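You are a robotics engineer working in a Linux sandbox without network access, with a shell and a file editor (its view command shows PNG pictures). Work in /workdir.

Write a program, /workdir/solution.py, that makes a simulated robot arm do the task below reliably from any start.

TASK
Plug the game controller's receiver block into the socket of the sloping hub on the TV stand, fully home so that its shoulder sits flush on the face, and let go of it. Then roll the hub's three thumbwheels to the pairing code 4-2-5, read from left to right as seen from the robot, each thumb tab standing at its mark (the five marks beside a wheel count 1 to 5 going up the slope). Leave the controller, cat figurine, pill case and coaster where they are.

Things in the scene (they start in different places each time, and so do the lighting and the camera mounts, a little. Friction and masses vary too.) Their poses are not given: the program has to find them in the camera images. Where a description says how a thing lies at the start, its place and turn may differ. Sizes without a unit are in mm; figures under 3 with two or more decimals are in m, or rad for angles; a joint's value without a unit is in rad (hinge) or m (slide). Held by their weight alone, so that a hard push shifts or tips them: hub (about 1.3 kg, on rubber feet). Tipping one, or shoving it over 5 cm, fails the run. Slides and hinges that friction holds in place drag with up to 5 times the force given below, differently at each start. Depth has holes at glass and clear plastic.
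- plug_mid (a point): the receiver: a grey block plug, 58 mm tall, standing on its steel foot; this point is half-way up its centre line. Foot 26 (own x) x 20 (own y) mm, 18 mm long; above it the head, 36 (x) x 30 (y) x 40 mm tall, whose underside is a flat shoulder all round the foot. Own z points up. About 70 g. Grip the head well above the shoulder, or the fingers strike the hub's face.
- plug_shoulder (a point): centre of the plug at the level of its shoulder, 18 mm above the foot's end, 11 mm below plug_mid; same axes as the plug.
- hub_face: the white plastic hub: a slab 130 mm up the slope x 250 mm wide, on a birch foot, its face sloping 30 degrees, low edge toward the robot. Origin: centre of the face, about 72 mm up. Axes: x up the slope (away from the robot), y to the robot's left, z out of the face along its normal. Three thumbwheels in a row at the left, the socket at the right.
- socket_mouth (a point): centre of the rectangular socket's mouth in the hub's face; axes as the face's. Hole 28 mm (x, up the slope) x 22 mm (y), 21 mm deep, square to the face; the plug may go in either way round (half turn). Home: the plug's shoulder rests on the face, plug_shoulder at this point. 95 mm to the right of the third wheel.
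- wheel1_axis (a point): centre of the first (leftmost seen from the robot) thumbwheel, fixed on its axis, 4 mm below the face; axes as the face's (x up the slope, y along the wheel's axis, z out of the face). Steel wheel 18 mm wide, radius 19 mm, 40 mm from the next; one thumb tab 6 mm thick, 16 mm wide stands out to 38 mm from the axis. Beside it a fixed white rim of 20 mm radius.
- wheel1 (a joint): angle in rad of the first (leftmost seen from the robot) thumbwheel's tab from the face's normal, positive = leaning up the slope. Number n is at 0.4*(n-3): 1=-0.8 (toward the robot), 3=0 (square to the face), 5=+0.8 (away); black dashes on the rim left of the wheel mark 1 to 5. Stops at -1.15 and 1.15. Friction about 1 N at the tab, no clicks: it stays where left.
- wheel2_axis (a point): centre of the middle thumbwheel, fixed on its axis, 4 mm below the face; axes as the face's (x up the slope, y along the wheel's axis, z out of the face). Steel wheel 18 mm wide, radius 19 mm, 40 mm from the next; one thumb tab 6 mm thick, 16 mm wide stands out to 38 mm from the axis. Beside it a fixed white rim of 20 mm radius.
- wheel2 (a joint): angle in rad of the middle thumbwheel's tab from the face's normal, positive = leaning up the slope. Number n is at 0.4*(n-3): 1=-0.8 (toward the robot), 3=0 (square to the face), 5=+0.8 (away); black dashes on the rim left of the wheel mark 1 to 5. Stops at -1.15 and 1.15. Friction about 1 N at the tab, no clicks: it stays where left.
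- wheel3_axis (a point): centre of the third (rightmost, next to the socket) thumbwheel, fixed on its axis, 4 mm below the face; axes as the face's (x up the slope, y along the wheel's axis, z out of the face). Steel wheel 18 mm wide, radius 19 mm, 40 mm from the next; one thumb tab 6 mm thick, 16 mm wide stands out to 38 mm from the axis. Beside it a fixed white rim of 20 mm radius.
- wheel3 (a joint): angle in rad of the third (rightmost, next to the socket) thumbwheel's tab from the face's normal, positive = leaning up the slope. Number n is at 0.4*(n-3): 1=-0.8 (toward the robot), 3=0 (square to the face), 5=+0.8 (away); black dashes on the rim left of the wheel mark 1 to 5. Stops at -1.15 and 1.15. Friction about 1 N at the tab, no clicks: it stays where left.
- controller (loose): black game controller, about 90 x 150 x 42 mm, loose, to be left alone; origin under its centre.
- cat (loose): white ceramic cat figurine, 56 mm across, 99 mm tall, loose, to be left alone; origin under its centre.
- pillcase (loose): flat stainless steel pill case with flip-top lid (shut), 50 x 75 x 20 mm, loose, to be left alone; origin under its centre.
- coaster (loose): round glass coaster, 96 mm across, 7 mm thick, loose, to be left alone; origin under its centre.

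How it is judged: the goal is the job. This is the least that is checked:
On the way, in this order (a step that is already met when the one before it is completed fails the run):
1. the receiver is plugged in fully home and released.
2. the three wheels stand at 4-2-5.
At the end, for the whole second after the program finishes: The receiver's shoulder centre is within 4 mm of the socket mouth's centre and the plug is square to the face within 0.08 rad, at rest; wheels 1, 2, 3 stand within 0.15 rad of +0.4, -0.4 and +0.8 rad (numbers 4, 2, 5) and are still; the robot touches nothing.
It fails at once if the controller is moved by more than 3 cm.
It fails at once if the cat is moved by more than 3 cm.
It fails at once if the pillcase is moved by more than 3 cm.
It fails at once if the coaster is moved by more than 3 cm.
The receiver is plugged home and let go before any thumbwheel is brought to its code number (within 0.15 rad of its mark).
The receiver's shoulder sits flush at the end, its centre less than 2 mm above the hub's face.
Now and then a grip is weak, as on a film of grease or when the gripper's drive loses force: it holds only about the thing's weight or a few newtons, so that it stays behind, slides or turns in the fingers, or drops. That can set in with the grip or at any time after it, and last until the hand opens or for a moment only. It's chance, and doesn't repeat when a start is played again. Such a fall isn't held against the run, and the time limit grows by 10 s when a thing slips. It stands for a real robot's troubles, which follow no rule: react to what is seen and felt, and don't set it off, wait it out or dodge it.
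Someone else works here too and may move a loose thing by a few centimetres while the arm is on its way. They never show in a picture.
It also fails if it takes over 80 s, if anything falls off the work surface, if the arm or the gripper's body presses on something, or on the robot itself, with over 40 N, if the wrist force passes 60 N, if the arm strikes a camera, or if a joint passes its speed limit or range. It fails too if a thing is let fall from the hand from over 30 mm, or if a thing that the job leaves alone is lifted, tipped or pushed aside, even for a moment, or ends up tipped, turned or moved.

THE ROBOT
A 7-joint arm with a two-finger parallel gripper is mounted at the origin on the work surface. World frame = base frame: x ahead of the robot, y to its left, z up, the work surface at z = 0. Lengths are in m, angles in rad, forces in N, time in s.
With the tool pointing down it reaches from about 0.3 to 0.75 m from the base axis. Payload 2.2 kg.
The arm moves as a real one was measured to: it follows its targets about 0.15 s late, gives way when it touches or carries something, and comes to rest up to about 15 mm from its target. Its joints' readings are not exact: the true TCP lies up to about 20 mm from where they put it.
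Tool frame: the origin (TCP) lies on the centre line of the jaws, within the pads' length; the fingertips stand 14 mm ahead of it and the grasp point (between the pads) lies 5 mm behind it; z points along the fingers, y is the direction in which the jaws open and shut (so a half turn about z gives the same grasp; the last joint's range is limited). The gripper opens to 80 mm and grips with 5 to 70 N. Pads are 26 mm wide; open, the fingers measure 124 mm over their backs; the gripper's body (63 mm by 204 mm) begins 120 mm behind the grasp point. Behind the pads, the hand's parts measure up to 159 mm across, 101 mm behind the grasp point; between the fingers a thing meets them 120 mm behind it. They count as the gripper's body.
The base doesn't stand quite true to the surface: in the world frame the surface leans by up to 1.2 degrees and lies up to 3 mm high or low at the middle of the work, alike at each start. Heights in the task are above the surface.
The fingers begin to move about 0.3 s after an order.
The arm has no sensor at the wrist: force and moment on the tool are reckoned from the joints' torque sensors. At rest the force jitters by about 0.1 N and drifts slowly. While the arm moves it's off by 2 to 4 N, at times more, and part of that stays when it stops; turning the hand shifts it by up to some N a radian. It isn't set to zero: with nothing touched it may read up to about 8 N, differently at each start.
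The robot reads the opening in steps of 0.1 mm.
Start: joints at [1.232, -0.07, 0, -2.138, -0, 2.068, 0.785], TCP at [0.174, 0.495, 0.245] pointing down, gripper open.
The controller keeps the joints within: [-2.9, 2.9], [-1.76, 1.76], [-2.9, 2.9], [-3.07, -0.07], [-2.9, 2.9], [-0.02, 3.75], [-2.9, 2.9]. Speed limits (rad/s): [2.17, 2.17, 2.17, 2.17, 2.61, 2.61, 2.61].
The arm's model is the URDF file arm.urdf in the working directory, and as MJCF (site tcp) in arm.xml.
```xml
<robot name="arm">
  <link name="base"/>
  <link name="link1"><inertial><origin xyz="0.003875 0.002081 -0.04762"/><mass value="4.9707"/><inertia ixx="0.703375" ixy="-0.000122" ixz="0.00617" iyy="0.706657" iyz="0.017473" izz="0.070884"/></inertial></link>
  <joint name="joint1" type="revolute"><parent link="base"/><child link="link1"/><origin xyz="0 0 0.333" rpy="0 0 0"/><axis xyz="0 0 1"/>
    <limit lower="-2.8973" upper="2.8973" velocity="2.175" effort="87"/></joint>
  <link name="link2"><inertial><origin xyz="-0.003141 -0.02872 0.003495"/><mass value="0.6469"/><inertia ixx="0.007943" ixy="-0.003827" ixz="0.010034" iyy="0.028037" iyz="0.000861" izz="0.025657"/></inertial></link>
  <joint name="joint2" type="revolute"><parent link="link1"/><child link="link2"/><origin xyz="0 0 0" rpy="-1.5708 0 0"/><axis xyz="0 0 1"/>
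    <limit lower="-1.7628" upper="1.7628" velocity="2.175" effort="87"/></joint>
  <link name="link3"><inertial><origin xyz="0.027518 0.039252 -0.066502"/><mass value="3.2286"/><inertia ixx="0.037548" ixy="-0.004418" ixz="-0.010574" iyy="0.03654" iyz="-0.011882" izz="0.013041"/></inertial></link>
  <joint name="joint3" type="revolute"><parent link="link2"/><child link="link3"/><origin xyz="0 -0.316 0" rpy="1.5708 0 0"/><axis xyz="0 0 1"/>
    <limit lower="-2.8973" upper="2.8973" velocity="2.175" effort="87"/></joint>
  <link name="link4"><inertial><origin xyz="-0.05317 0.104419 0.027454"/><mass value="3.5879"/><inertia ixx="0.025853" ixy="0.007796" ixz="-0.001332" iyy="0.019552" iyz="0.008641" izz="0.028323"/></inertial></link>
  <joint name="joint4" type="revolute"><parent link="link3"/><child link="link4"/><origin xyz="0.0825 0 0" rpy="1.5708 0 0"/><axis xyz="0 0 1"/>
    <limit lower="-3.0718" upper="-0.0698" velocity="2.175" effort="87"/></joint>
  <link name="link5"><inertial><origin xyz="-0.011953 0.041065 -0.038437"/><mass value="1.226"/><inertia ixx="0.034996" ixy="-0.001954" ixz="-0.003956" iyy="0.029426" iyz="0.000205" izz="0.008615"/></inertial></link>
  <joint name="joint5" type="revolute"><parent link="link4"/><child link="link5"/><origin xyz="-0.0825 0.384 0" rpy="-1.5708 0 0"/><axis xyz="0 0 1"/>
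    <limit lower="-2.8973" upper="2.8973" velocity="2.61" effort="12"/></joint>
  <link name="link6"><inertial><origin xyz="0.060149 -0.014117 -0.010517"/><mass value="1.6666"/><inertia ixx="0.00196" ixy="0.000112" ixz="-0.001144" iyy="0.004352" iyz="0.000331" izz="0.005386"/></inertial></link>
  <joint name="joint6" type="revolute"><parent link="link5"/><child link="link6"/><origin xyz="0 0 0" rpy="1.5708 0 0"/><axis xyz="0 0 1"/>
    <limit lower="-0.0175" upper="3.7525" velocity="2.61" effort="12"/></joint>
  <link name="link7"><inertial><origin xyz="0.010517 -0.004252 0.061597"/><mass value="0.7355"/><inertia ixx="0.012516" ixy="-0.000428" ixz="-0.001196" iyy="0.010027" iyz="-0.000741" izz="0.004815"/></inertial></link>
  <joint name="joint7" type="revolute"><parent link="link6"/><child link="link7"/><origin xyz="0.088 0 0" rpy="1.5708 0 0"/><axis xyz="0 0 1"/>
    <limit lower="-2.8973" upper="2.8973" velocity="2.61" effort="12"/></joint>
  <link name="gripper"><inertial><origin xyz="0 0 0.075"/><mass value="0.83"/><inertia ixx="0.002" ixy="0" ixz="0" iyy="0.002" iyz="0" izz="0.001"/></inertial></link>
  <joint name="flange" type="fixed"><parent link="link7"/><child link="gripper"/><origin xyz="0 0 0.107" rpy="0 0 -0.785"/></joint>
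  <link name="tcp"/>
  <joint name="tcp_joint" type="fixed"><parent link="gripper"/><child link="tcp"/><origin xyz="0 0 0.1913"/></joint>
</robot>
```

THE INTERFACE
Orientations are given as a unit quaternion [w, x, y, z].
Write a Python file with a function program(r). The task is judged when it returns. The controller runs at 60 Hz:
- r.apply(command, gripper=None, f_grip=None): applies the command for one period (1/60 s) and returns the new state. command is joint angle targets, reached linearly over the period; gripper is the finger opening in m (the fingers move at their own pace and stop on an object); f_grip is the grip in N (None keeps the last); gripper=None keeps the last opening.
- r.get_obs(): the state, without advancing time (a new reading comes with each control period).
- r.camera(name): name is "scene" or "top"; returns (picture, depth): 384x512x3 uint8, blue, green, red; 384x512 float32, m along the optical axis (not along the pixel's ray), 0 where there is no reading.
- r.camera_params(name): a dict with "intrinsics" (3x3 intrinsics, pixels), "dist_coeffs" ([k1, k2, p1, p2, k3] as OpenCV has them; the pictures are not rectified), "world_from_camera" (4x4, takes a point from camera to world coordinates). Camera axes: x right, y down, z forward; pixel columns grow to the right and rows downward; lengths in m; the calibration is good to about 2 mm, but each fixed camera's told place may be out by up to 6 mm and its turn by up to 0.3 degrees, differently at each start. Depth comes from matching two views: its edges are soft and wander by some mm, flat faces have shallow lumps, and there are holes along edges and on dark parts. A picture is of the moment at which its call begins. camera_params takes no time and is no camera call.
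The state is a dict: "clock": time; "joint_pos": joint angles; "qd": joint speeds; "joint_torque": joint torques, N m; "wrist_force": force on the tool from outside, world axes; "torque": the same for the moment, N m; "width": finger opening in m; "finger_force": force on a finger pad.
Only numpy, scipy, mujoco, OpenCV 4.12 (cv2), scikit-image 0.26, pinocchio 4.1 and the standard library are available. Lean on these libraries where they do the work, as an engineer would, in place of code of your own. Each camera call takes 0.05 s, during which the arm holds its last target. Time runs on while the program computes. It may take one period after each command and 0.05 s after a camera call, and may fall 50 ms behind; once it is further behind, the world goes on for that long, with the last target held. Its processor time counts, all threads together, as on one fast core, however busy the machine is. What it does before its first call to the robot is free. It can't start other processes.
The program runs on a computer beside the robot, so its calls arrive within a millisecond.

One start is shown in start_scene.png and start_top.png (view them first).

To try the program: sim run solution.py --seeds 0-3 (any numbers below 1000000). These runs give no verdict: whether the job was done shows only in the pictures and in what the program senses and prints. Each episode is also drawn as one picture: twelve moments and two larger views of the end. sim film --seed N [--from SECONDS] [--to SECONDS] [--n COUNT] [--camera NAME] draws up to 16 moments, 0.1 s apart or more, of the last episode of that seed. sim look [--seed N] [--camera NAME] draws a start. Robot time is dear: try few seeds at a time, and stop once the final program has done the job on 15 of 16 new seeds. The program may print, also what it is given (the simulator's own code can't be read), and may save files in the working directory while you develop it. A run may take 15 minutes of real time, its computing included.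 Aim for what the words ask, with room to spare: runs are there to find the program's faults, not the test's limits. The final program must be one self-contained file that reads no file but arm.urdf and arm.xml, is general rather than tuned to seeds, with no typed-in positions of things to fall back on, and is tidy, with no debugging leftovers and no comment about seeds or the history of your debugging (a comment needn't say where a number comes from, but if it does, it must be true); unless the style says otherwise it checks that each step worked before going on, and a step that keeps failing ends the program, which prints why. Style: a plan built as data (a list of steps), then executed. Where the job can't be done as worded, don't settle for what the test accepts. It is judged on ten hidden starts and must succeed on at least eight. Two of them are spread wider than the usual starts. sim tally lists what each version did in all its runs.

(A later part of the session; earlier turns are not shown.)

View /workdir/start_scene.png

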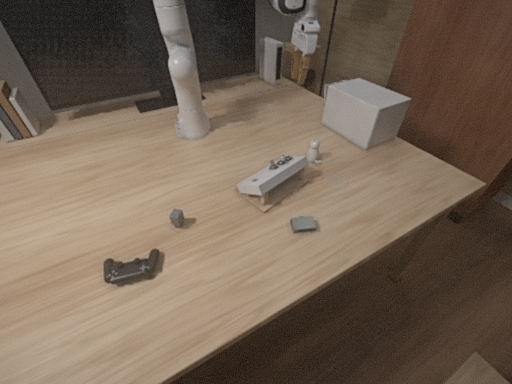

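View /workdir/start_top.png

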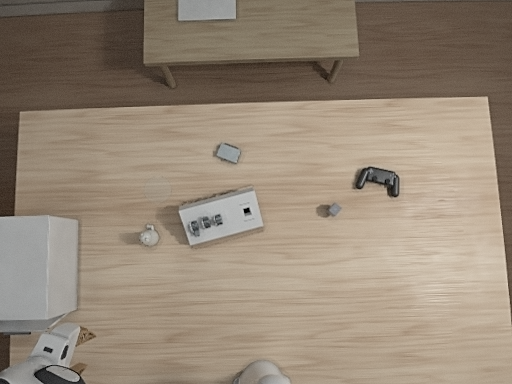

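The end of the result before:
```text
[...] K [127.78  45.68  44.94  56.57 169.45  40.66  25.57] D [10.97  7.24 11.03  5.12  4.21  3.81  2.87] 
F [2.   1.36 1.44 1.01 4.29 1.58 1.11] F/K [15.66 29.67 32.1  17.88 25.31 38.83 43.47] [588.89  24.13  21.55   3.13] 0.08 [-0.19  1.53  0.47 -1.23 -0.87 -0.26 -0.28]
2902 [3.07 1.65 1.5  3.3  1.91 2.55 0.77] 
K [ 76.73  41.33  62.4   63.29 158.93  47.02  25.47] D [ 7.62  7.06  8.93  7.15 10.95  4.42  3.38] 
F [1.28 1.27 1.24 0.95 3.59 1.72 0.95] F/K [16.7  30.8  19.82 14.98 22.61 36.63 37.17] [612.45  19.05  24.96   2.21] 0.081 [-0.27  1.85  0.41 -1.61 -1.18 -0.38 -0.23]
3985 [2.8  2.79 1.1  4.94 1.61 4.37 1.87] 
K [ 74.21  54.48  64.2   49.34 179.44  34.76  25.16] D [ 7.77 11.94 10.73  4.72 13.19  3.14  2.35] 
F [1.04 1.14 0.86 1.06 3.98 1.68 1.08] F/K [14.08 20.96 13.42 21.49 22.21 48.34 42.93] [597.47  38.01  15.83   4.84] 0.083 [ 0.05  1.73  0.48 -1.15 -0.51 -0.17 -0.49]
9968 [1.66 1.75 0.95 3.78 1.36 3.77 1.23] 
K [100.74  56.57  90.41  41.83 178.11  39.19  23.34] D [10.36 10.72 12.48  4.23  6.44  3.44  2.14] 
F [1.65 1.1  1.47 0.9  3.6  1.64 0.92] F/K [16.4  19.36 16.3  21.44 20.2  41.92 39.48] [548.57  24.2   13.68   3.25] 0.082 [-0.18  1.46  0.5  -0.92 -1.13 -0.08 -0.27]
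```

```bash
cd /workdir; python - <<'E'
import sys;sys.path.insert(0,'dev');from ed import *
rep("1.0, 1.15, 3.0, 1.65, 1.0])","1.0, 1.0, 2.8, 1.65, 0.95])")
between("class Press:","    def ease_off",'''class Press:
    """Advances the tool along a direction until it bears on something with a given force."""

    SPEED_PER_NEWTON = 2 * MM
    MAX_LEAD = 16 * MM          # of the aim over the tool

    def __init__(self, arm, direction):
        self.arm, self.direction, self.start = arm, direction, arm.aim
        self.unloaded, self.advance, self.speed = arm.force.copy(), 0.0, 0.0
        self.soft, self.aside = np.r_[direction, 0, 0, 0][:, None], np.zeros(3)

    @property
    def travel(self):
        return (self.arm.tool[:3, 3] - self.start[:3, 3]) @ self.direction

    @property
    def load(self):
        return (self.unloaded - self.arm.force) @ self.direction

    def step(self, force):
        """Up to 5 N too much is let be: turning back against the joints' friction would start a chatter."""
        lack = force - self.load
        wanted = self.SPEED_PER_NEWTON * (lack if lack > 0 else min(lack + 5, 0))
        self.speed += 0.15 * (np.clip(wanted, -0.005, 0.018) - self.speed)
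        self.advance = min(self.advance + self.speed * DT, self.travel + self.MAX_LEAD)
        target = pose(self.aside + self.advance * self.direction) @ self.start
        self.arm.step(self.arm.solve(target, rounds=3), self.soft)

    def run(self, force, limit):
        """Press on; return whether the tool was stopped before it had gone as far as the limit."""
        recent = deque(maxlen=15)
        for _ in range(round(5 / DT)):
            self.step(force)
            recent.append(self.travel)
            if recent[-1] > limit:
                return False
            if len(recent) == recent.maxlen and np.ptp(recent) < 0.4 * MM and self.load > 0.75 * force:
                break
        return True

    def go_along(self):
        """Stop correcting sideways: from here on, what the tool bears on guides it."""
        offset = (self.arm.tool - self.start)[:3, 3]
        self.soft, self.aside = np.eye(6), offset - self.travel * self.direction

''')
rep("for aim in np.linspace(arm.path[-1], arm.q, 12):\n            arm.step(aim, np.eye(6))","""start, end = arm.path[-1], arm.q
        for part in np.sin(np.linspace(0, np.pi / 2, 18)) ** 2:
            arm.step(start + part * (end - start), np.eye(6))""")
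rep("press.run(6.0, 0.02, 0.03)","press.run(6.0, 0.03)")
rep("press.run(14.0, 0.025, 30 * MM)","press.run(12.0, 30 * MM)")
between("    def present(self):","    def release",'''    def present(self):
        """Hold the plug square over the socket, allowing for how it sits in the fingers."""
        arm = self.arm
        for _ in range(2):
            target = self.plug_at(28 * MM)
            if np.linalg.norm((target - arm.aim)[:3, 3]) > 0.05:
                arm.swing(target, self.TRAVEL_HEIGHT, 0.3)
            else:
                arm.move(target, speed=0.1)
            arm.settle(2 * MM)
            self.check_hold()
            self.look(hub=True, frames=3)
            moved = self.see_held_plug()
            across, outward, turned = moved[0] / MM, moved[2] / MM, moved[4]
            report = f"it has slid {across:+.0f}, {outward:+.0f} mm and turned {turned:+.2f} rad in the fingers"
            if abs(across) > 12 or not -7 < outward < 17 or abs(turned) > 0.3 or arm.posture(self.plug_at(0)) is None:
                break
            if self.plug_offset()[1] < 0.07:
                return report
        raise StepFailed(report)

    def insert(self):
        """Press the foot in; if it lands on the rim, slide it round a widening spiral until it sinks."""
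        arm, hub, gap = self.arm, self.belief.frame("hub"), 13 * MM
        arm.move(self.plug_at(gap), speed=0.06, force_limit=15.0)
        arm.settle(0.8 * MM, 0.4)
        press, turned = Press(arm, -hub[:3, 2]), 0.0
        stopped = press.run(6.0, gap + 6 * MM)
        while stopped and turned < 8 * np.pi and self.holding():
            rim = press.travel
            while press.travel < rim + 1.8 * MM and turned < 8 * np.pi and self.holding():
                radius = 1.3 * MM * turned / (2 * np.pi)
                turned += DT * min(0.01 / (radius + 1e-9), 4.0)
                press.aside = hub[:3, :2] @ (radius * np.cos(turned), radius * np.sin(turned))
                press.step(6.0)
            stopped = press.run(7.0, gap + 6 * MM)
        if not stopped and self.holding():
            press.go_along()
            press.run(13.0, gap + FOOT_LENGTH + 6 * MM)
        depth = press.travel - gap
        press.ease_off()
        if not stopped and not self.holding():
            self.belief.put_plug(*in_socket())
            return "it left the fingers in the socket's mouth"
        if not stopped:
            self.look(hub=True)
            self.see_held_plug()
            offset, tilt = self.plug_offset()
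            if np.hypot(*offset[:2]) < 5 * MM and offset[2] < 10 * MM and tilt < 0.2:
                return f"{depth / MM:.1f} mm deep after {turned / (2 * np.pi):.1f} turns of searching"
        arm.move(pose(hub[:3, 2] * (depth + 30 * MM)) @ arm.aim, speed=0.08)
        raise StepFailed("the plug did not go into the socket")

''')
rep('''        if not stopped and not self.holding():
            self.belief.put_plug(*in_socket())
            return "it left the fingers in the socket's mouth"
        if not stopped:
''','''        if not stopped and self.holding():
''')
between("    def see_held_plug","    # -- handling",'''    def see_held_plug(self):
        """Measure where the plug sits between the pads; return its twist from the planned grip, in tool axes."""
        self.check_hold()
        belief, gripped = self.belief, inv(self.grasp.tool)
        start, expected = belief.save(), belief.plug_in_parent()
        sigma = [3 * MM, 0.2 * MM, 3 * MM, 0.003, 0.04, 0.003]
        guesses = [("hand", pose((0, 0, slide * MM)) @ expected, sigma) for slide in (0, -5, 5, 10, 15)]
        quality = share(best_plug(belief, guesses, 1.0))
        if quality < 0.55:
            near = belief.save()
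            belief.restore(start)
            sigma = [6 * MM, 0.2 * MM, 6 * MM, 0.003, 0.15, 0.003]
            guesses = [("hand", pose((0, 0, 8 * MM), (0, turn, 0)) @ pose((0, 0, (slide - 8) * MM)) @ gripped, sigma)
                       for slide in (-20, -10, 0, 10, 20) for turn in np.arange(-1.0, 1.01, 0.2)]
            far = share(best_plug(belief, guesses, 2.0, 5))
            if far < quality + 0.05:
                belief.restore(near)
            if max(far, quality) < 0.3:
                belief.restore(start)
                raise StepFailed("the plug cannot be made out between the fingers")
        return twist(gripped, belief.plug_in_parent())

''')
rep('''            keep &= (points[:, 2] > -102 * MM) | (abs(points[:, 0]) > 12 * MM)
''','''            hidden_by_mount = (points[:, 2] < -102 * MM) & (abs(points[:, 0]) < 12 * MM)
            keep &= ~hidden_by_mount & (abs(points[:, 1]) > 1 * MM)
''')
rep('''        for aside in (0.6, 1.1):
            self.go_to_lookout(bearing + (aside if bearing < 0.2 else -aside))
''','''        for aside in (0.6, -0.7):
            self.go_to_lookout(bearing + aside)
''')
rep("(self.lean, 0.85, -0.85, 1.05, -1.05, 2.3, -2.3)","(self.lean, 0.85, -0.85, 1.05, -1.05, 1.57, -1.57, 2.3, -2.3)")
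rep('''        heading = np.arctan2(tool[1, 2], tool[0, 2]) if leaning else np.arctan2(tool[1, 0], tool[0, 0])
''','''        outward = tool[:2, 2] if leaning else tool[:2, 0] if abs(rest[2, 2]) > 0.5 else -rest[:2, 2]
        heading = np.arctan2(outward[1], outward[0])
''')
rep('''        leaning = tool[2, 2] > -0.95
''','''        leaning = tool[2, 2] > -0.88
''')
between("        self.felt[wheel] = False\n","    def wheel_set",'''        self.felt[wheel] = False
        arm.move(above(behind))
        try:
            arm.move(behind, speed=0.08, force_limit=12.0)
            arm.settle(1.5 * MM, 0.4)
            unloaded = arm.force.copy()
            arm.move(*map(touching, np.linspace(first, goal - way * 0.12, 10)), speed=0.04, force_limit=20.0)
            give = min(self.PAD_GIVE * np.linalg.norm(arm.force - unloaded), 1.2 * MM)
            arm.move(touching(goal, -give), speed=0.01, force_limit=20.0)
            touched = arm.obs["finger_force"] > 0.1 or np.linalg.norm(arm.force - unloaded) > 3.0
            self.felt[wheel] = arm.settle(0.7 * MM, 1.0) < 1.5 * MM and touched
        except StepFailed as failure:
            print(f"wheel {wheel + 1}: {failure}")
        clear = pose(axle[:3, :3] @ (-way * 7 * MM, 0, 3 * MM)) @ arm.aim
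        arm.move(clear, speed=0.06)
        arm.move(above(clear), speed=0.15)
        self.tabs[wheel] = goal
        if self.felt[wheel]:
            return "the tab was felt at its mark"
        readings = self.read_tabs()
        if not self.wheel_set(wheel):
            raise StepFailed(f"the tab was not felt at its mark; {readings}")
        return readings

''')
between("    def inspect(self):","        if not all(map",'''    def inspect(self):
        readings = self.read_tabs()
''')
rep('''    def plug_offset(self):''','''    def update_tabs(self):
        """Twice over, since each tab can hide part of its neighbours."""
        for wheel in (2, 1, 0) * 2:
            self.tabs[wheel] = read_tab(self.belief, wheel, self.tabs)
        return "tabs at " + ", ".join(f"{angle:+.2f}" for angle in self.tabs)

    def read_tabs(self):
        self.arm.move(self.drawn_back())
        self.arm.settle(4 * MM)
        self.look(hub=True, frames=3)
        return self.update_tabs()

    def plug_offset(self):''')
between("        for wheel in range(3):\n            self.tabs[wheel] = read_tab(self.belief, wheel, self.tabs)\n        return f\"hub","\n    def locate",'''        return f"hub at {np.round(self.belief.x[Belief.HUB], 3)}, {self.update_tabs()}"
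''')
rep("def drawn_back(self, wheel):","def drawn_back(self):")
rep("The nearest pose before a wheel that","The nearest pose before the wheels that")
rep("(-0.065, AXLES[wheel][1], 0.085)","(-0.065, AXLES[1][1], 0.085)")
rep("with the shut fingers' side, then read it.","with the side of the shut fingers.")
rep('''        error = self.blur(np.array([depth for depth, _ in drawings]), 1.25) - self.depth
''','''        drawn = self.blur(np.array([depth for depth, _ in drawings]), 1.25)
        error = np.minimum(drawn, self.backdrop) - np.minimum(self.depth, self.backdrop)
''')
rep('''        self.size = size =''','''        self.backdrop = carry(self.hub, AXLES[wheel])[2] + 0.07      # whatever lies beyond counts alike
        self.size = size =''')
done()
E
cat > dev/s4.py <<'E'
from rp import *
A=np.arange(-1.2,1.21,.04);out=[]
for k in sys.argv[1:]:
    L=load(k)
    for i in(-1,-2):
      b=at(L,i,'after')
      for w in range(3):
        V=[TabView(b,n,w) for n in CAMERAS]
        for v in V:
            for j in range(3):
                if j!=w:v.fixed=v.with_tab(v.fixed,j,MARKS[j])
        D=[[v.with_tab(v.fixed,w,x) for x in A] for v in V];C=np.array([V[0].depth_misfit(D[0]),V[1].depth_misfit(D[1]),V[0].colour_misfit(D[0]),V[1].colour_misfit(D[1])])
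        near=abs(A-MARKS[w])<.35
        print(k,w,'global',A[C[:2].argmin(1)]-MARKS[w],'near',A[near][C[:,near].argmin(1)]-MARKS[w],'read %.2f'%(read_tab(b,w,MARKS)-MARKS[w]))
E
python dev/s4.py 1 2783 2902 3985 9968
```

```text
1 0 global [ 0.   -0.12] near [ 0.   -0.12 -0.12 -0.12] read -0.03
1 1 global [0.04 0.24] near [0.04 0.24 0.04 0.2 ] read 0.08
1 2 global [ 0.   -0.12] near [ 0.   -0.12  0.32 -0.08] read -0.06
1 0 global [ 0.04 -0.08] near [ 0.04 -0.08 -0.12  0.04] read 0.00
1 1 global [0.08 0.28] near [0.08 0.28 0.04 0.28] read 0.10
1 2 global [ 0.   -0.08] near [ 0.   -0.08  0.32 -0.08] read -0.05
2783 0 global [ 0.16 -0.04] near [ 0.16 -0.04  0.    0.  ] read 0.01
2783 1 global [0.08 0.32] near [ 0.08  0.32 -0.08  0.  ] read 0.03
2783 2 global [ 0.12 -1.96] near [ 0.12  0.   -0.28  0.04] read 0.02
2783 0 global [ 0.16 -0.08] near [ 0.16 -0.08 -0.2   0.04] read 0.01
2783 1 global [0.12 0.4 ] near [0.12 0.32 0.   0.  ] read 0.06
2783 2 global [ 0.08 -0.16] near [ 0.08 -0.16 -0.28  0.04] read 0.01
2902 0 global [ 0.04 -0.28] near [ 0.04 -0.28 -0.04  0.32] read -0.01
2902 1 global [-0.12 -0.04] near [-0.12 -0.04 -0.2  -0.04] read -0.08
2902 2 global [ 0.12 -0.12] near [ 0.12 -0.12  0.24  0.08] read 0.03
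2902 0 global [ 0.04 -0.28] near [ 0.04 -0.28 -0.32  0.  ] read -0.02
2902 1 global [-0.16  0.  ] near [-0.16  0.   -0.12 -0.04] read -0.03
2902 2 global [ 0.12 -0.12] near [ 0.12 -0.12  0.32  0.08] read 0.03
3985 0 global [-0.04 -0.04] near [-0.04 -0.04 -0.16 -0.2 ] read -0.07
3985 1 global [0.2 0. ] near [0.2 0.  0.  0. ] read 0.16
3985 2 global [-0.08 -0.16] near [-0.08 -0.16 -0.12 -0.08] read -0.11
3985 0 global [ 0.04 -0.08] near [ 0.04 -0.08 -0.16 -0.16] read -0.07
3985 1 global [0.2 0.2] near [0.2 0.2 0.  0. ] read 0.19
3985 2 global [-0.08 -0.16] near [-0.08 -0.16 -0.12 -0.08] read -0.11
9968 0 global [ 0.08 -0.04] near [ 0.08 -0.04  0.    0.04] read -0.00
9968 1 global [0.12 0.12] near [0.12 0.12 0.04 0.  ] read 0.07
9968 2 global [ 0.   -0.08] near [ 0.   -0.08  0.24  0.  ] read -0.04
9968 0 global [ 0.08 -0.08] near [ 0.08 -0.08  0.   -0.08] read 0.01
9968 1 global [0.12 0.12] near [0.12 0.12 0.04 0.  ] read 0.09
9968 2 global [ 0.08 -0.08] near [ 0.08 -0.08  0.24  0.04] read -0.05
```

```bash
cd /workdir; sed -i 's/< (0.4 if self.felt/< (0.3 if self.felt/' solution.py
cat > dev/fault.py <<'E'

_present=Job.present
def _p(self):
    if not hasattr(self,'_f'):
        self._f=1;real=self.arm.robot;t0=real.get_obs()['clock']+DELAY_;arm=self.arm
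        class R:
            def apply(s,c,g,f):
                return real.apply(c,0.036 if t0<arm.obs['clock']<t0+0.25 else g,f)
        self.arm.robot=R()
    return _present(self)
PLAN[3]=PLAN[3]._replace(action=_p)
E
cat > dev/gof.sh <<'E'
cd /workdir; (cat solution.py; echo "DELAY_=$2"; cat dev/fault.py dev/tail.py) > dev/fault_solution.py; sim run dev/fault_solution.py --seeds $1
E
bash dev/gof.sh 7 0.4; bash dev/gof.sh 8 1.6
```

```text
seed 7: ran (21.54 s, 1.11 s of it while the program computed)
  peaks (forces smoothed over 0.04 s; joint_speed as a share of its limit): {'wrist_N': 2.93, 'joint_speed': 0.51}
  printed:
      0.8 s  survey: hub at [ 0.601  0.042 -0.163], tabs at -0.26, +0.50, -0.57
      3.2 s  locate plug: on the table at [ 0.394 -0.379  0.016]
      8.0 s  take plug: fingers at 27.9 mm
     10.7 s  present plug: failed: the plug has slipped out of the fingers
     12.5 s  locate plug: on the table at [ 0.427 -0.421  0.016]
     19.9 s  take plug: failed: there is no clear place to put the plug down
     20.0 s  locate plug: failed: there is no clear place to put the plug down
     20.1 s  locate plug: failed: there is no clear place to put the plug down
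     20.2 s  locate plug: failed: there is no clear place to put the plug down
     20.2 s  locate plug: failed: there is no clear place to put the plug down
    Giving up: 'locate plug' failed 4 times.
    rec 9570
seed 7 drawn, picture: /workdir/pics/film_18_7.png
1 run
seed 8: ran (36.19 s, 1.77 s of it while the program computed)
  peaks (forces smoothed over 0.04 s; joint_speed as a share of its limit): {'wrist_N': 5.95, 'joint_speed': 0.62}; upsets: ['plug was moved 16 mm at 4.1 s']
  printed:
      0.6 s  survey: hub at [0.523 0.18  0.17 ], tabs at -0.78, +0.24, -0.64
      3.0 s  locate plug: on the table at [ 0.476 -0.402  0.017]
      5.1 s  take plug: failed: the plug has been moved
      7.4 s  locate plug: on the table at [ 0.483 -0.388  0.017]
     12.2 s  take plug: fingers at 27.9 mm
     15.3 s  present plug: failed: the plug has slipped out of the fingers
     17.2 s  locate plug: on the table at [ 0.541 -0.002  0.014]
     32.9 s  take plug: failed: a pose is out of reach
     33.8 s  locate plug: on the table at [ 0.449 -0.158  0.015]
     33.8 s  take plug: failed: a pose is out of reach
     34.8 s  locate plug: on the table at [ 0.449 -0.158  0.015]
     34.8 s  take plug: failed: a pose is out of reach
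    Giving up: 'take plug' failed 4 times.
    rec 4820
seed 8 drawn, picture: /workdir/pics/film_19_8.png
1 run
```

View /workdir/pics/film_19_8.png

```bash
cd /workdir; cat > dev/s5.py <<'E'
from rp import *
R=[]
for a in sys.argv[1:]:
    k,i=a.split(':');L=load(k);l=L['looks'][int(i)];b=at(L,int(i),'after')
    if b.plug_on:
        T=b.frame('plug');print(a,l['t'],b.plug_on,T[:3,3],'z',T[:3,2],'y',T[:3,1],[m.round().tolist() for f in l['fits'][-8:] for m in f[1].values()]);R.append(show(b,T[:3,3],(24,20),10))
    else: print(a,'none')
R+=[R[0]*0]*(len(R)%2);cv2.imwrite('dev/a.png',np.vstack([np.hstack(R[i:i+2]) for i in range(0,len(R),2)]))
E
python dev/s5.py 9570:3 9570:4 4820:5 4820:6 4820:7 4820:8
```

View /workdir/dev/a.png

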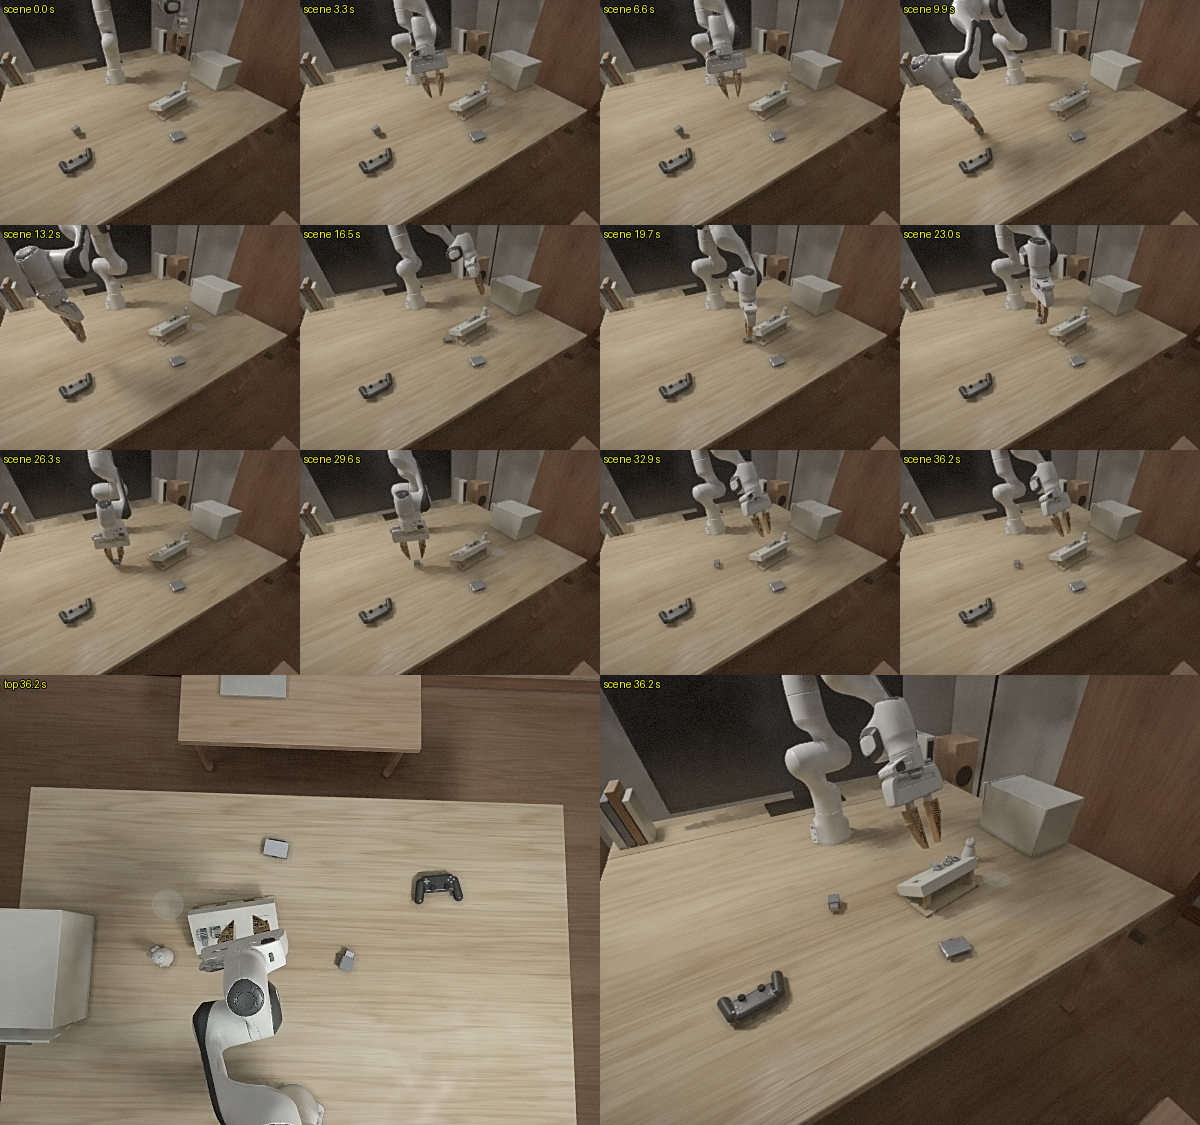

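```text
9570:3 12.2583 table [ 0.43 -0.42  0.02] z [ 0.28 -0.96 -0.  ] y [-0.96 -0.28  0.  ] [[48.0, 72.0], [49.0, 73.0], [42.0, 77.0], [49.0, 77.0], [37.0, 68.0], [42.0, 69.0], [37.0, 69.0], [49.0, 73.0]]
9570:4 16.55 table [ 0.43 -0.42  0.02] z [ 0.29 -0.96 -0.  ] y [-0.96 -0.29  0.  ] [[57.0, 90.0], [59.0, 90.0], [42.0, 65.0]]
4820:5 16.975 table [ 0.54 -0.    0.01] z [ 0.33  0.94 -0.  ] y [ 0.01 -0.    1.  ] [[39.0, 72.0], [41.0, 75.0], [31.0, 65.0], [31.0, 65.0], [30.0, 68.0], [31.0, 68.0], [30.0, 66.0], [30.0, 67.0]]
4820:6 19.375 table [ 0.54 -0.    0.01] z [ 0.35  0.94 -0.  ] y [ 0.01 -0.    1.  ] [[20.0, 25.0], [20.0, 25.0], [24.0, 40.0]]
4820:7 24.95 hand [ 0.51 -0.18  0.05] z [-0.94  0.33 -0.02] y [-0.01  0.    1.  ] [[44.0, 54.0], [44.0, 54.0], [18.0, 33.0], [17.0, 32.0], [17.0, 31.0], [19.0, 34.0], [18.0, 32.0], [18.0, 32.0]]
4820:8 none
```

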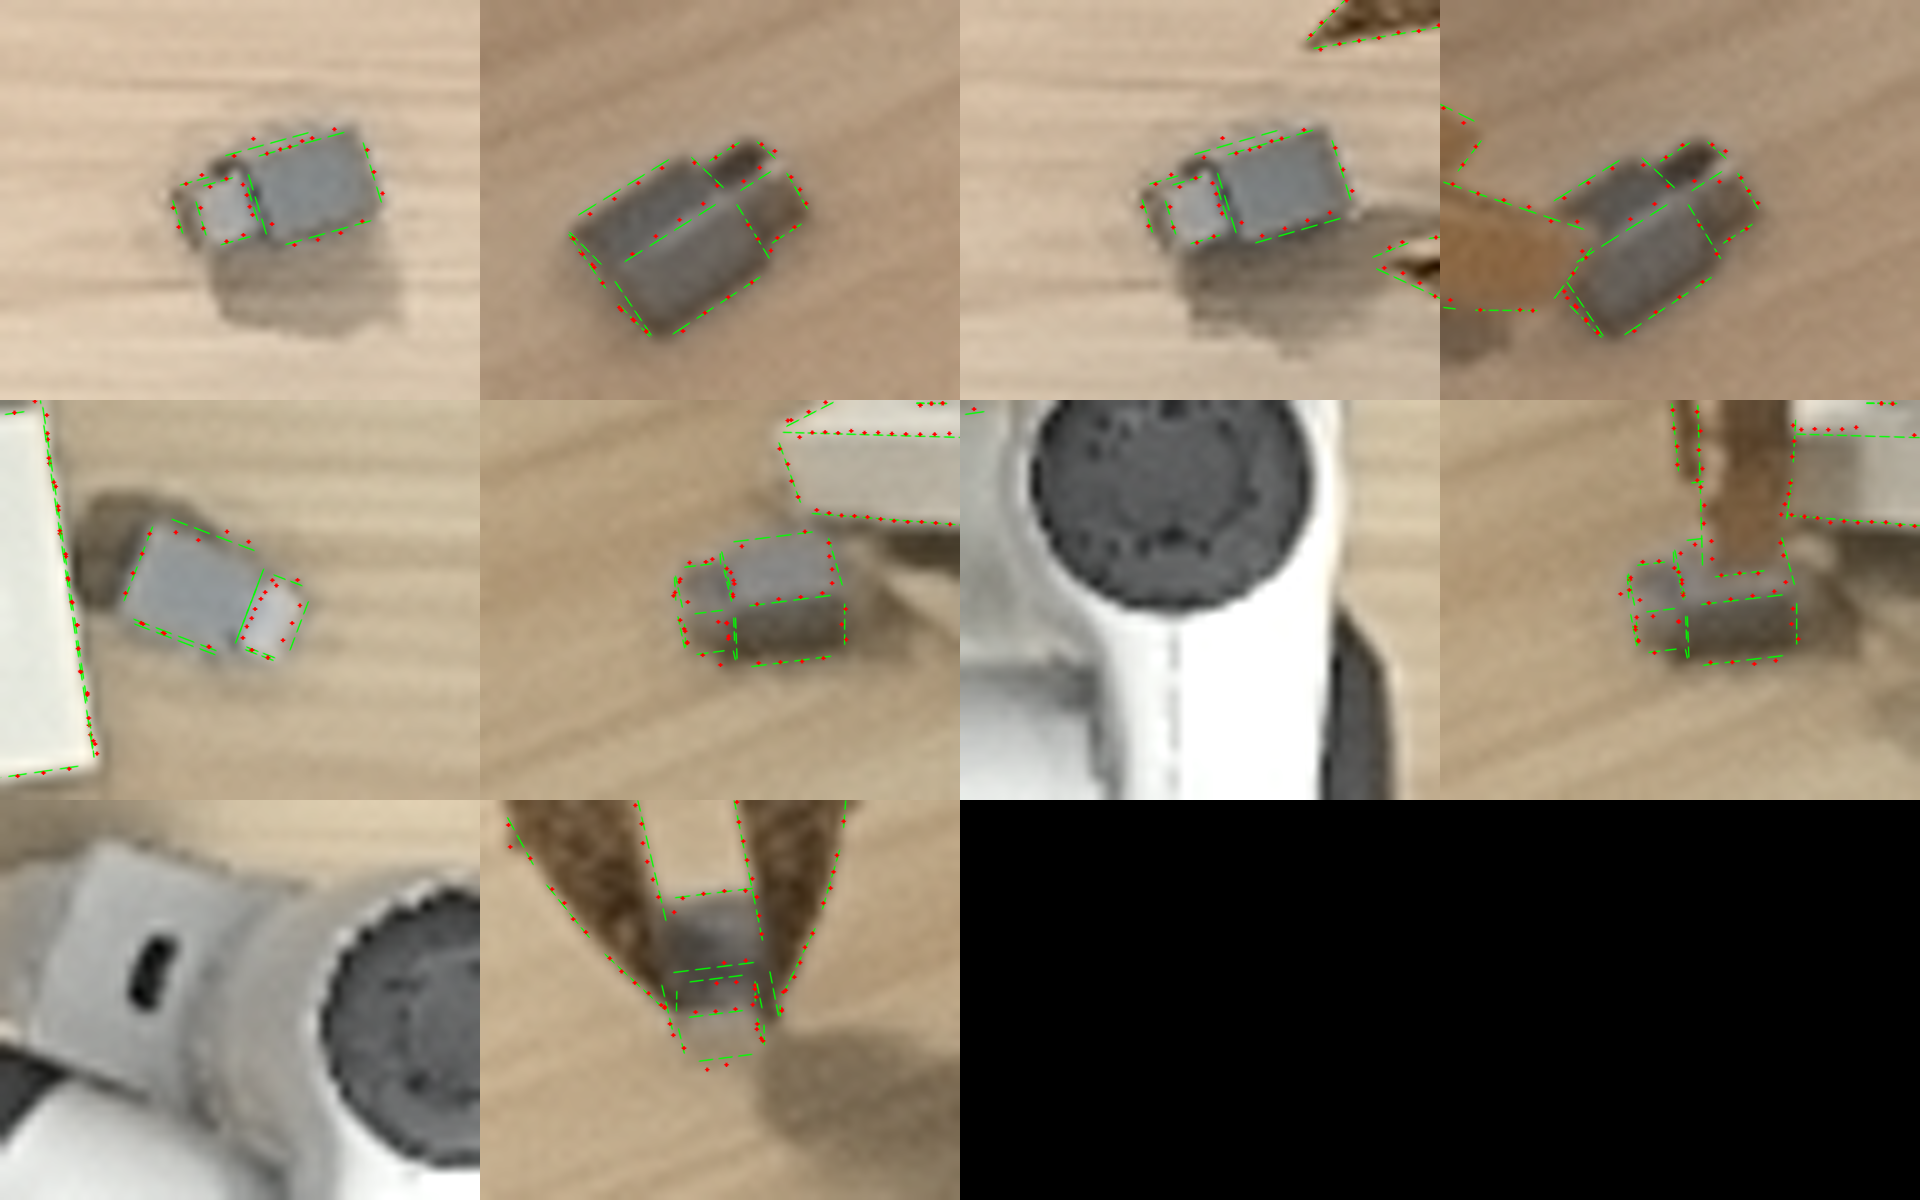

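```bash
cd /workdir; python - <<'E'
import sys;sys.path.insert(0,'dev');from ed import *
rep("JOINT_SPEED = np.array([1.2, 1.2, 1.2, 1.2, 1.5, 1.5, 1.6])","JOINT_SPEED = np.array([1.2, 1.2, 1.2, 1.2, 1.6, 1.6, 1.9])")
between("        turn = (bearing - np.arctan2(-target","        return q if abs",'''        wrist = (np.pi / 4 + bearing - np.arctan2(-target[0, 1], target[1, 1]) + 2 * np.pi) % (2 * np.pi) - np.pi
        q = self.solve(target, np.array([bearing, 0.2, 0, -2.2, 0, 2.4, np.clip(wrist, -2.7, 2.7)]))
''')
rep('''        first, last = self.solve(raised(self.aim)), self.posture(raised(target))
        if last is None:
            raise StepFailed("a pose is out of reach")
        knots = list(np.linspace(first, last, 8))
''','''        end = self.posture(target)
        if end is None:
            raise StepFailed("a pose is out of reach")
        knots = list(np.linspace(self.solve(raised(self.aim)), self.solve(raised(target), end), 8))
''')
rep("self.follow(knots + [self.solve(target, last)], speed, 30.0)","self.follow(knots + [end], speed, 30.0)")
rep('''    ready: bool         # the plug can go into the socket held like this
''','''    regrips: int        # how often the plug must be put down again before it can go into the socket
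''')
rep("self.last_seen = self.picked_from = None","self.last_seen = None")
rep('''    def obstacles(self, near, plug=None):
        """World points of things near a place, less the plug's; glass counts where depth has a patch of holes."""''','''    def obstacles(self, near):
        """World points of the things near a place; glass counts where depth has a patch of holes."""''')
rep('''        points = points[np.linalg.norm(points[:, :2] - near[:2], axis=1) < 0.35][::2]
        if plug is not None:
            points = points[PLUG_SURROUNDS.distance(carry(inv(plug), points)) > 0]
        return points
''','''        return points[np.linalg.norm(points[:, :2] - near[:2], axis=1) < 0.45][::2]
''')
between("    def choose_grasp(self):","    def pick(self",'''    def choose_grasp(self, plug, support):
        """From above across the head's narrow side if it can be; else so that the plug can be stood up. Or None."""
        points = self.obstacles(plug[:3, 3])
        points = points[np.linalg.norm(points - plug[:3, 3], axis=1) < 0.22]
        options = []
        pitches = [(self.lean, 0)] + [(side * size, 1 + (size > 1.1)) for size in (0.8, 1.05, 1.3, 1.57, 2.3)
                                      for side in (-1, 1)]
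        for quarter, (pitch, regrips) in product(range(4), pitches):
            width = (36 if quarter % 2 else 30) * MM
            height = HEAD_HEIGHT / 2 if regrips else self.GRIP_HEIGHT
            tool = plug @ pose((0, 0, height), (0, 0, quarter * np.pi / 2)) @ pose(turn=(0, pitch, 0)) @ DOWN
            if tool[2, 2] > -0.64 or abs(tool[:3, 1] @ support[:3, 2]) > 0.3:
                continue
            lowest = carry(inv(support) @ tool, fingers(width)[0].corners)[:, 2].min()
            tool = pose(support[:3, 2] * max(5 * MM - lowest, 0)) @ tool
            q = self.arm.posture(tool @ self.APPROACH)
            if q is None or not self.arm.reaches(self.arm.solve(tool, q), tool):
                continue
            regrips = max(regrips, quarter % 2)
            for spare in (40 * MM, 26 * MM, 16 * MM):
                room = min(self.clearance(T, width + spare, points) for T in (tool, tool @ self.APPROACH))
                cost = 4 * regrips + abs(pitch) + 0.2 * abs(q[6] - np.pi / 4) - 20 * spare + 600 * max(0.01 - room, 0)
                if room > 0:
                    options.append((cost, Grasp(inv(plug) @ tool, width, width + spare, regrips)))
        return min(options, key=lambda option: option[0], default=(0, None))[1]

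''')
rep('''        return q if abs(twist(self.belief.hand(q), target)).max() < 2e-3 and q[3] > -2.95 else None
''','''        return q if self.reaches(q, target) and q[3] > -2.95 else None

    def reaches(self, q, target):
        return abs(twist(self.belief.hand(q), target)).max() < 3e-3
''')
rep("if abs(twist(self.belief.hand(knots[-1]), target)).max() > 5e-3:","if not self.reaches(knots[-1], target):")
rep('''        back = pose((0, 0, -45 * MM))
''','')
rep("@ grasp.tool @ back, 0.16)","@ grasp.tool @ self.APPROACH, 0.16)")
rep("arm.move(arm.aim @ back)","arm.move(arm.aim @ self.APPROACH)")
rep('''    PAD_GIVE =''','''    APPROACH = pose((0, 0, -45 * MM))
    PAD_GIVE =''')
between("    def free_place(self):","    def plug_at",'''    def free_place(self):
        """A pose on clear table for the held plug, from which it can be grasped better; upright if the hand allows."""
        arm, table, tool = self.arm, self.belief.frame("table"), inv(self.belief.plug_in_parent())
        here = arm.tool[:2, 3]
        points = self.obstacles(here)
        places = [np.array([radius * np.cos(bearing), radius * np.sin(bearing)])
                  for radius in np.arange(0.42, 0.67, 0.04) for bearing in np.arange(-1.0, 0.6, 0.09)]
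        places = [place for place in sorted(places, key=lambda place: np.linalg.norm(place - here))
                  if np.linalg.norm(place - here) < 0.33
                  and np.linalg.norm(points[:, :2] - place, axis=1).min(initial=1.0) > 0.08]
        for rest, regrips in [(STANDING[0], 0)] + [(T, 1) for T in LYING] + [(STANDING[1], 2)]:
            if (rest @ tool)[2, 2] > -0.42:
                continue
            for place in places[:12]:
                options = []
                for yaw in np.arange(8) * np.pi / 4:
                    plug = table @ pose((*place, 0), (0, 0, yaw)) @ rest
                    q = arm.posture(pose((0, 0, 0.015)) @ plug @ tool)
                    if (q is not None and arm.posture(plug @ tool @ self.APPROACH) is not None
                            and self.clearance(plug @ tool, 0.07, points) > 0.02):
                        options.append((np.linalg.norm((q - arm.q) / arm.JOINT_SPEED), plug))
                for _, plug in sorted(options, key=lambda option: option[0])[:4]:
                    grasp = self.choose_grasp(plug, table)
                    if grasp and grasp.regrips <= regrips:
                        return plug
        raise StepFailed("there is no clear place to put the plug down")

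    def set_down(self):
        arm, belief = self.arm, self.belief
        plug, table = self.free_place(), belief.frame("table")
        arm.swing(pose((0, 0, 0.015)) @ plug @ inv(belief.plug_in_parent()), self.TRAVEL_HEIGHT, 0.35)
        arm.settle(2 * MM, 0.6)
        self.check_hold()
        press = Press(arm, -table[:3, 2])
        press.run(6.0, 0.045)
        press.ease_off()
        belief.put_plug("table", inv(table) @ plug, [3 * MM, 3 * MM, 0.3 * MM, 0.003, 0.003, 0.05])
        self.last_seen = plug[:3, 3]
        arm.jaws(self.grasp.width + 0.03)
        arm.move(arm.aim @ self.APPROACH)

''')
rep('''            self.set_down()
        belief.plug_on = None
        arm.jaws(0.05, wait=False)
''','''            self.set_down()
            return "put back on the table"
        belief.plug_on = None
        arm.jaws(max(arm.opening, 0.05), wait=False)
''')
rep('''                self.picked_from = belief.frame("plug")
                self.last_seen = self.picked_from[:3, 3]
''','''                self.last_seen = belief.frame("plug")[:3, 3]
                to_plug = inv(belief.frame("plug")) @ belief.frame("table")
                self.clutter[PLUG_SURROUNDS.distance(carry(to_plug, self.clutter)) < 0] = 0
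''')
rep('''            grasp = self.choose_grasp()
            self.pick(grasp)
            if grasp.ready:
                return f"fingers at {self.arm.width / MM:.1f} mm"
            self.locate()
''','''            grasp = self.choose_grasp(self.belief.frame("plug"), self.belief.frame(self.belief.plug_on))
            if grasp is None:
                raise StepFailed("the fingers cannot get round the plug")
            self.pick(grasp)
            if grasp.regrips == 0:
                return f"fingers at {self.arm.width / MM:.1f} mm"
            self.set_down()
''')
rep('''        """From beside the plug's last place, with an empty hand, measure the hand and find the plug."""''','''        """Put the plug down if it is still held; else find it, looking from beside its last known place."""''')
done()
E
cat > dev/t8.py <<'E'
import sys;sys.path[:0]=['dev','.']
src=open('dev/t5.py').read();exec(src[:src.index('R=[]')])
import solution
from multiprocessing import Pool
def one(n):
    rng=np.random.default_rng(n);f=Fake(n%6);j=Job(f);j.survey();b=j.belief;a=j.arm
    j.clutter[PLUG_SURROUNDS.distance(carry(inv(b.frame('plug'))@b.frame('table'),j.clutter))<0]=0
    pts=j.obstacles(np.array([.5,-.1,0]));H=b.frame('hub');worst=[1,1,0]
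    onhub=n%7==0
    while 1:
        p=np.array([rng.uniform(.3,.62),rng.uniform(-.42,.15)])
        if np.linalg.norm(pts[:,:2]-p,axis=1).min()>.04 and np.hypot(*p)>.33:break
    kind=rng.integers(7);rest=(STANDING+LYING+LYING[:1])[kind]
    if onhub:p=(rng.uniform(-.03,.03),-.07);rest=LYING[n%4]
    b.put_plug('hub' if onhub else 'table',pose((*p,0),(0,0,rng.uniform(0,6.3)))@rest,1e-3);j.last_seen=b.frame('plug')[:3,3]
    def step(aim,soft=None):
        v=abs(aim-a.path[-1]).max()*60;a.path.append(aim);a.obs=dict(a.obs,joint_pos=aim,clock=a.obs['clock']+DT,width=a.opening or WID[0]);worst[2]=max(worst[2],v)
        if round(a.obs['clock']*60)%6==0:
            T=b.hand(aim)
            if not onhub:worst[0]=min(worst[0],Job.clearance(T,a.width,pts))
            worst[1]=min(worst[1],min(carry(T,x.corners)[:,2].min() for x in fingers(a.width)+PALM))
    a.step=step;j.look=lambda **k:b.set_hand(a.q,a.width);b.fit=lambda r:{'plug':np.array([20,20])};WID=[.03];log=[]
    pk=j.pick
    def pick(g):WID[0]=g.width;log.append(g.regrips);pk(g)
    j.pick=pick
    def run(s,force,limit):
        a.move(pose(s.direction*.015)@a.aim,speed=.012);return True
    Press.run=run
    try:
        j.go_to_lookout(.3);t0=a.obs['clock'];t=time.time();j.take();a.swing(j.plug_at(.028),.18,.3);a.move(j.plug_at(-.018));r='ok'
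    except StepFailed as e:r=str(e)
    return n,'hub' if onhub else kind,np.array(p),log,r,'%.1fs cpu %.1f'%(a.obs['clock']-t0,time.time()-t),np.array(worst)
for r in Pool(4).map(one,range(84)):print(*r)
E
OMP_NUM_THREADS=1 python dev/t8.py
```

```text
0 hub [-0.029 -0.07 ] [2, 1, 0] ok 30.3s cpu 1.9 [1.    0.008 1.9  ]
1 0 [0.464 0.122] [0] ok 5.9s cpu 0.4 [0.009 0.028 1.599]
2 2 [ 0.384 -0.25 ] [1, 0] ok 18.0s cpu 1.3 [0.007 0.004 1.9  ]
3 1 [ 0.327 -0.285] [2, 1, 0] ok 30.2s cpu 1.9 [ 0.006 -0.001  1.9  ]
4 6 [ 0.602 -0.129] [1, 0] ok 18.3s cpu 1.4 [0.01  0.004 1.9  ]
5 6 [ 0.465 -0.257] [1, 0] ok 17.5s cpu 1.4 [0.007 0.003 1.9  ]
6 6 [ 0.472 -0.224] [1, 0] ok 16.9s cpu 1.3 [0.009 0.006 1.9  ]
7 hub [-0.016 -0.07 ] [1, 0] ok 16.2s cpu 1.1 [1.    0.019 1.9  ]
8 1 [0.405 0.143] [2, 1, 0] ok 28.8s cpu 2.4 [0.007 0.    1.9  ]
9 0 [ 0.578 -0.257] [0] ok 7.2s cpu 0.5 [0.006 0.029 1.2  ]
10 2 [ 0.464 -0.343] [1, 0] ok 19.1s cpu 1.4 [0.01  0.004 1.9  ]
11 4 [ 0.341 -0.135] [1, 0] ok 17.0s cpu 1.3 [0.007 0.005 1.9  ]
12 0 [0.38 0.12] [0] ok 6.3s cpu 0.5 [0.009 0.032 1.565]
13 4 [0.325 0.119] [1, 0] ok 17.0s cpu 1.4 [0.009 0.006 1.9  ]
14 hub [ 0.014 -0.07 ] [2, 1, 0] ok 27.3s cpu 1.6 [1.    0.003 1.9  ]
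15 3 [ 0.41  -0.394] [1, 0] ok 17.7s cpu 1.2 [0.006 0.008 1.6  ]
16 5 [ 0.481 -0.174] [1, 0] ok 18.8s cpu 1.5 [0.01  0.005 1.9  ]
17 0 [ 0.478 -0.21 ] [0] ok 6.7s cpu 0.4 [0.007 0.027 1.184]
18 6 [ 0.428 -0.011] [1, 0] ok 18.0s cpu 1.4 [0.009 0.008 1.9  ]
19 2 [0.435 0.108] [1, 0] ok 17.5s cpu 1.4 [0.009 0.005 1.9  ]
20 6 [ 0.39  -0.157] [1, 0] ok 16.8s cpu 1.4 [0.007 0.005 1.9  ]
21 hub [ 0.011 -0.07 ] [1, 0] ok 17.1s cpu 1.0 [1.    0.023 1.9  ]
22 6 [ 0.417 -0.306] [1, 0] ok 17.8s cpu 1.4 [0.01  0.005 1.6  ]
23 0 [ 0.341 -0.355] [0] ok 7.7s cpu 0.5 [0.007 0.028 1.102]
24 5 [ 0.406 -0.189] [1, 0] ok 17.9s cpu 1.5 [0.009 0.007 1.9  ]
25 1 [ 0.351 -0.42 ] [2, 1, 0] ok 30.5s cpu 2.2 [ 0.009 -0.007  1.9  ]
26 2 [ 0.457 -0.286] [1, 0] ok 17.7s cpu 1.3 [0.007 0.004 1.9  ]
27 6 [ 0.523 -0.241] [1, 0] ok 17.8s cpu 1.4 [0.006 0.007 1.9  ]
28 hub [ 0.027 -0.07 ] [1, 0] ok 16.7s cpu 1.0 [1.   0.02 1.9 ]
29 1 [ 0.316 -0.131] [2, 1, 0] ok 27.7s cpu 2.3 [ 0.007 -0.005  1.9  ]
30 2 [ 0.375 -0.175] [1, 0] ok 17.6s cpu 1.3 [0.009 0.008 1.9  ]
31 2 [ 0.515 -0.151] [1, 0] ok 18.3s cpu 1.3 [0.009 0.003 1.9  ]
32 2 [ 0.351 -0.094] [1, 0] ok 17.2s cpu 1.5 [0.007 0.005 1.9  ]
33 6 [ 0.488 -0.215] [1, 0] ok 17.4s cpu 1.4 [0.006 0.007 1.9  ]
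34 0 [ 0.378 -0.049] [0] ok 6.2s cpu 0.4 [0.01  0.03  1.764]
35 hub [ 0.027 -0.07 ] [2, 1, 0] ok 26.9s cpu 1.5 [1.    0.003 1.595]
36 3 [ 0.358 -0.193] [2, 1, 0] ok 28.2s cpu 2.1 [0.009 0.007 1.9  ]
37 1 [ 0.525 -0.043] [2, 1, 0] ok 29.2s cpu 2.2 [ 0.009 -0.006  1.9  ]
38 2 [ 0.455 -0.278] [1, 0] ok 18.9s cpu 1.5 [0.007 0.004 1.9  ]
39 5 [ 0.461 -0.113] [1, 0] ok 18.2s cpu 1.3 [0.006 0.008 1.9  ]
40 4 [ 0.452 -0.227] [1, 0] ok 18.1s cpu 1.3 [0.01  0.005 1.9  ]
41 2 [0.34  0.051] [1, 0] ok 17.7s cpu 1.4 [0.007 0.005 1.9  ]
42 hub [ 0.017 -0.07 ] [2, 1, 0] ok 26.7s cpu 1.7 [1.    0.006 1.9  ]
43 4 [ 0.509 -0.395] [1, 0] ok 18.9s cpu 1.4 [0.009 0.001 1.9  ]
44 4 [ 0.339 -0.273] [1, 0] ok 17.5s cpu 1.4 [0.007 0.005 1.9  ]
45 3 [ 0.483 -0.119] [1, 0] ok 18.3s cpu 1.4 [0.006 0.008 1.9  ]
46 0 [ 0.387 -0.066] [0] ok 6.3s cpu 0.5 [0.01 0.03 1.9 ]
47 0 [ 0.449 -0.361] [0] ok 7.6s cpu 0.4 [0.007 0.027 1.102]
48 4 [ 0.424 -0.08 ] [1, 0] ok 17.8s cpu 1.5 [0.009 0.007 1.9  ]
49 hub [ 0.007 -0.07 ] [2, 1, 0] ok 26.5s cpu 1.8 [1.    0.005 1.9  ]
50 4 [ 0.376 -0.051] [1, 0] ok 17.9s cpu 1.4 [0.    0.006 1.9  ]
51 2 [ 0.602 -0.245] [2, 1, 0] ok 27.0s cpu 2.2 [0.006 0.007 1.9  ]
52 3 [ 0.497 -0.093] [1, 0] ok 18.1s cpu 1.4 [0.01  0.005 1.9  ]
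53 2 [0.406 0.112] [1, 0] ok 17.6s cpu 1.2 [0.007 0.005 1.9  ]
54 3 [ 0.371 -0.124] [1, 0] ok 17.8s cpu 1.5 [0.009 0.008 1.9  ]
55 4 [ 0.37  -0.289] [1, 0] ok 18.6s cpu 1.3 [0.009 0.003 1.9  ]
56 hub [ 0.013 -0.07 ] [1, 0] ok 17.6s cpu 0.8 [1.    0.018 1.9  ]
57 6 [ 0.519 -0.153] [1, 0] ok 17.6s cpu 1.3 [0.006 0.007 1.9  ]
58 6 [0.399 0.082] [1, 0] ok 17.6s cpu 1.3 [0.01  0.007 1.9  ]
59 2 [ 0.337 -0.205] [1, 0] ok 17.9s cpu 1.0 [0.007 0.005 1.9  ]
60 6 [ 0.404 -0.405] [1, 0] ok 19.0s cpu 1.4 [0.009 0.006 1.9  ]
61 3 [0.42 0.02] [1, 0] ok 17.2s cpu 1.4 [0.009 0.005 1.9  ]
62 1 [ 0.565 -0.286] [2, 1, 0] ok 28.5s cpu 2.0 [ 0.007 -0.006  1.9  ]
63 hub [-0.02 -0.07] [1, 0] ok 16.1s cpu 0.9 [1.    0.022 1.9  ]
64 1 [ 0.602 -0.122] [2, 1, 0] ok 28.9s cpu 2.2 [ 0.01  -0.006  1.9  ]
65 2 [ 0.315 -0.125] [1, 0] ok 17.4s cpu 1.3 [0.007 0.005 1.9  ]
66 4 [0.451 0.064] [1, 0] ok 18.0s cpu 1.5 [0.009 0.008 1.9  ]
67 3 [ 0.433 -0.348] [1, 0] ok 18.5s cpu 1.3 [0.009 0.002 1.695]
68 4 [ 0.342 -0.12 ] [2, 1, 0] ok 27.6s cpu 2.1 [0.007 0.005 1.9  ]
69 5 [ 0.486 -0.12 ] [1, 0] ok 17.3s cpu 1.5 [0.006 0.008 1.9  ]
70 hub [ 0.028 -0.07 ] [1, 0] ok 16.6s cpu 1.0 [1.   0.02 1.9 ]
71 3 [ 0.381 -0.119] [1, 0] ok 17.6s cpu 1.3 [0.007 0.005 1.9  ]
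72 3 [ 0.374 -0.355] [1, 0] ok 17.8s cpu 1.1 [0.009 0.007 1.768]
73 0 [ 0.458 -0.247] [0] ok 7.5s cpu 0.4 [0.009 0.026 1.102]
74 6 [ 0.552 -0.409] [1, 0] ok 19.2s cpu 1.3 [0.007 0.002 1.9  ]
75 6 [ 0.368 -0.333] [1, 0] ok 17.9s cpu 1.4 [0.006 0.008 1.9  ]
76 1 [ 0.325 -0.244] [2, 1, 0] ok 29.3s cpu 2.1 [ 0.01  -0.001  1.9  ]
77 hub [-0.007 -0.07 ] [1, 0] ok 16.4s cpu 1.0 [1.    0.018 1.9  ]
78 0 [0.434 0.102] [0] ok 6.2s cpu 0.5 [0.009 0.031 1.9  ]
79 1 [ 0.328 -0.348] [2, 1, 0] ok 31.1s cpu 2.3 [ 0.009 -0.003  1.9  ]
80 4 [ 0.536 -0.41 ] [2, 1, 0] ok 28.3s cpu 2.2 [0.007 0.002 1.9  ]
81 4 [ 0.439 -0.299] [1, 0] ok 18.7s cpu 1.3 [0.006 0.008 1.9  ]
82 4 [0.37  0.139] [1, 0] ok 17.3s cpu 1.4 [0.01  0.007 1.9  ]
83 2 [ 0.401 -0.395] [1, 0] ok 18.4s cpu 1.3 [0.007 0.004 1.9  ]
```

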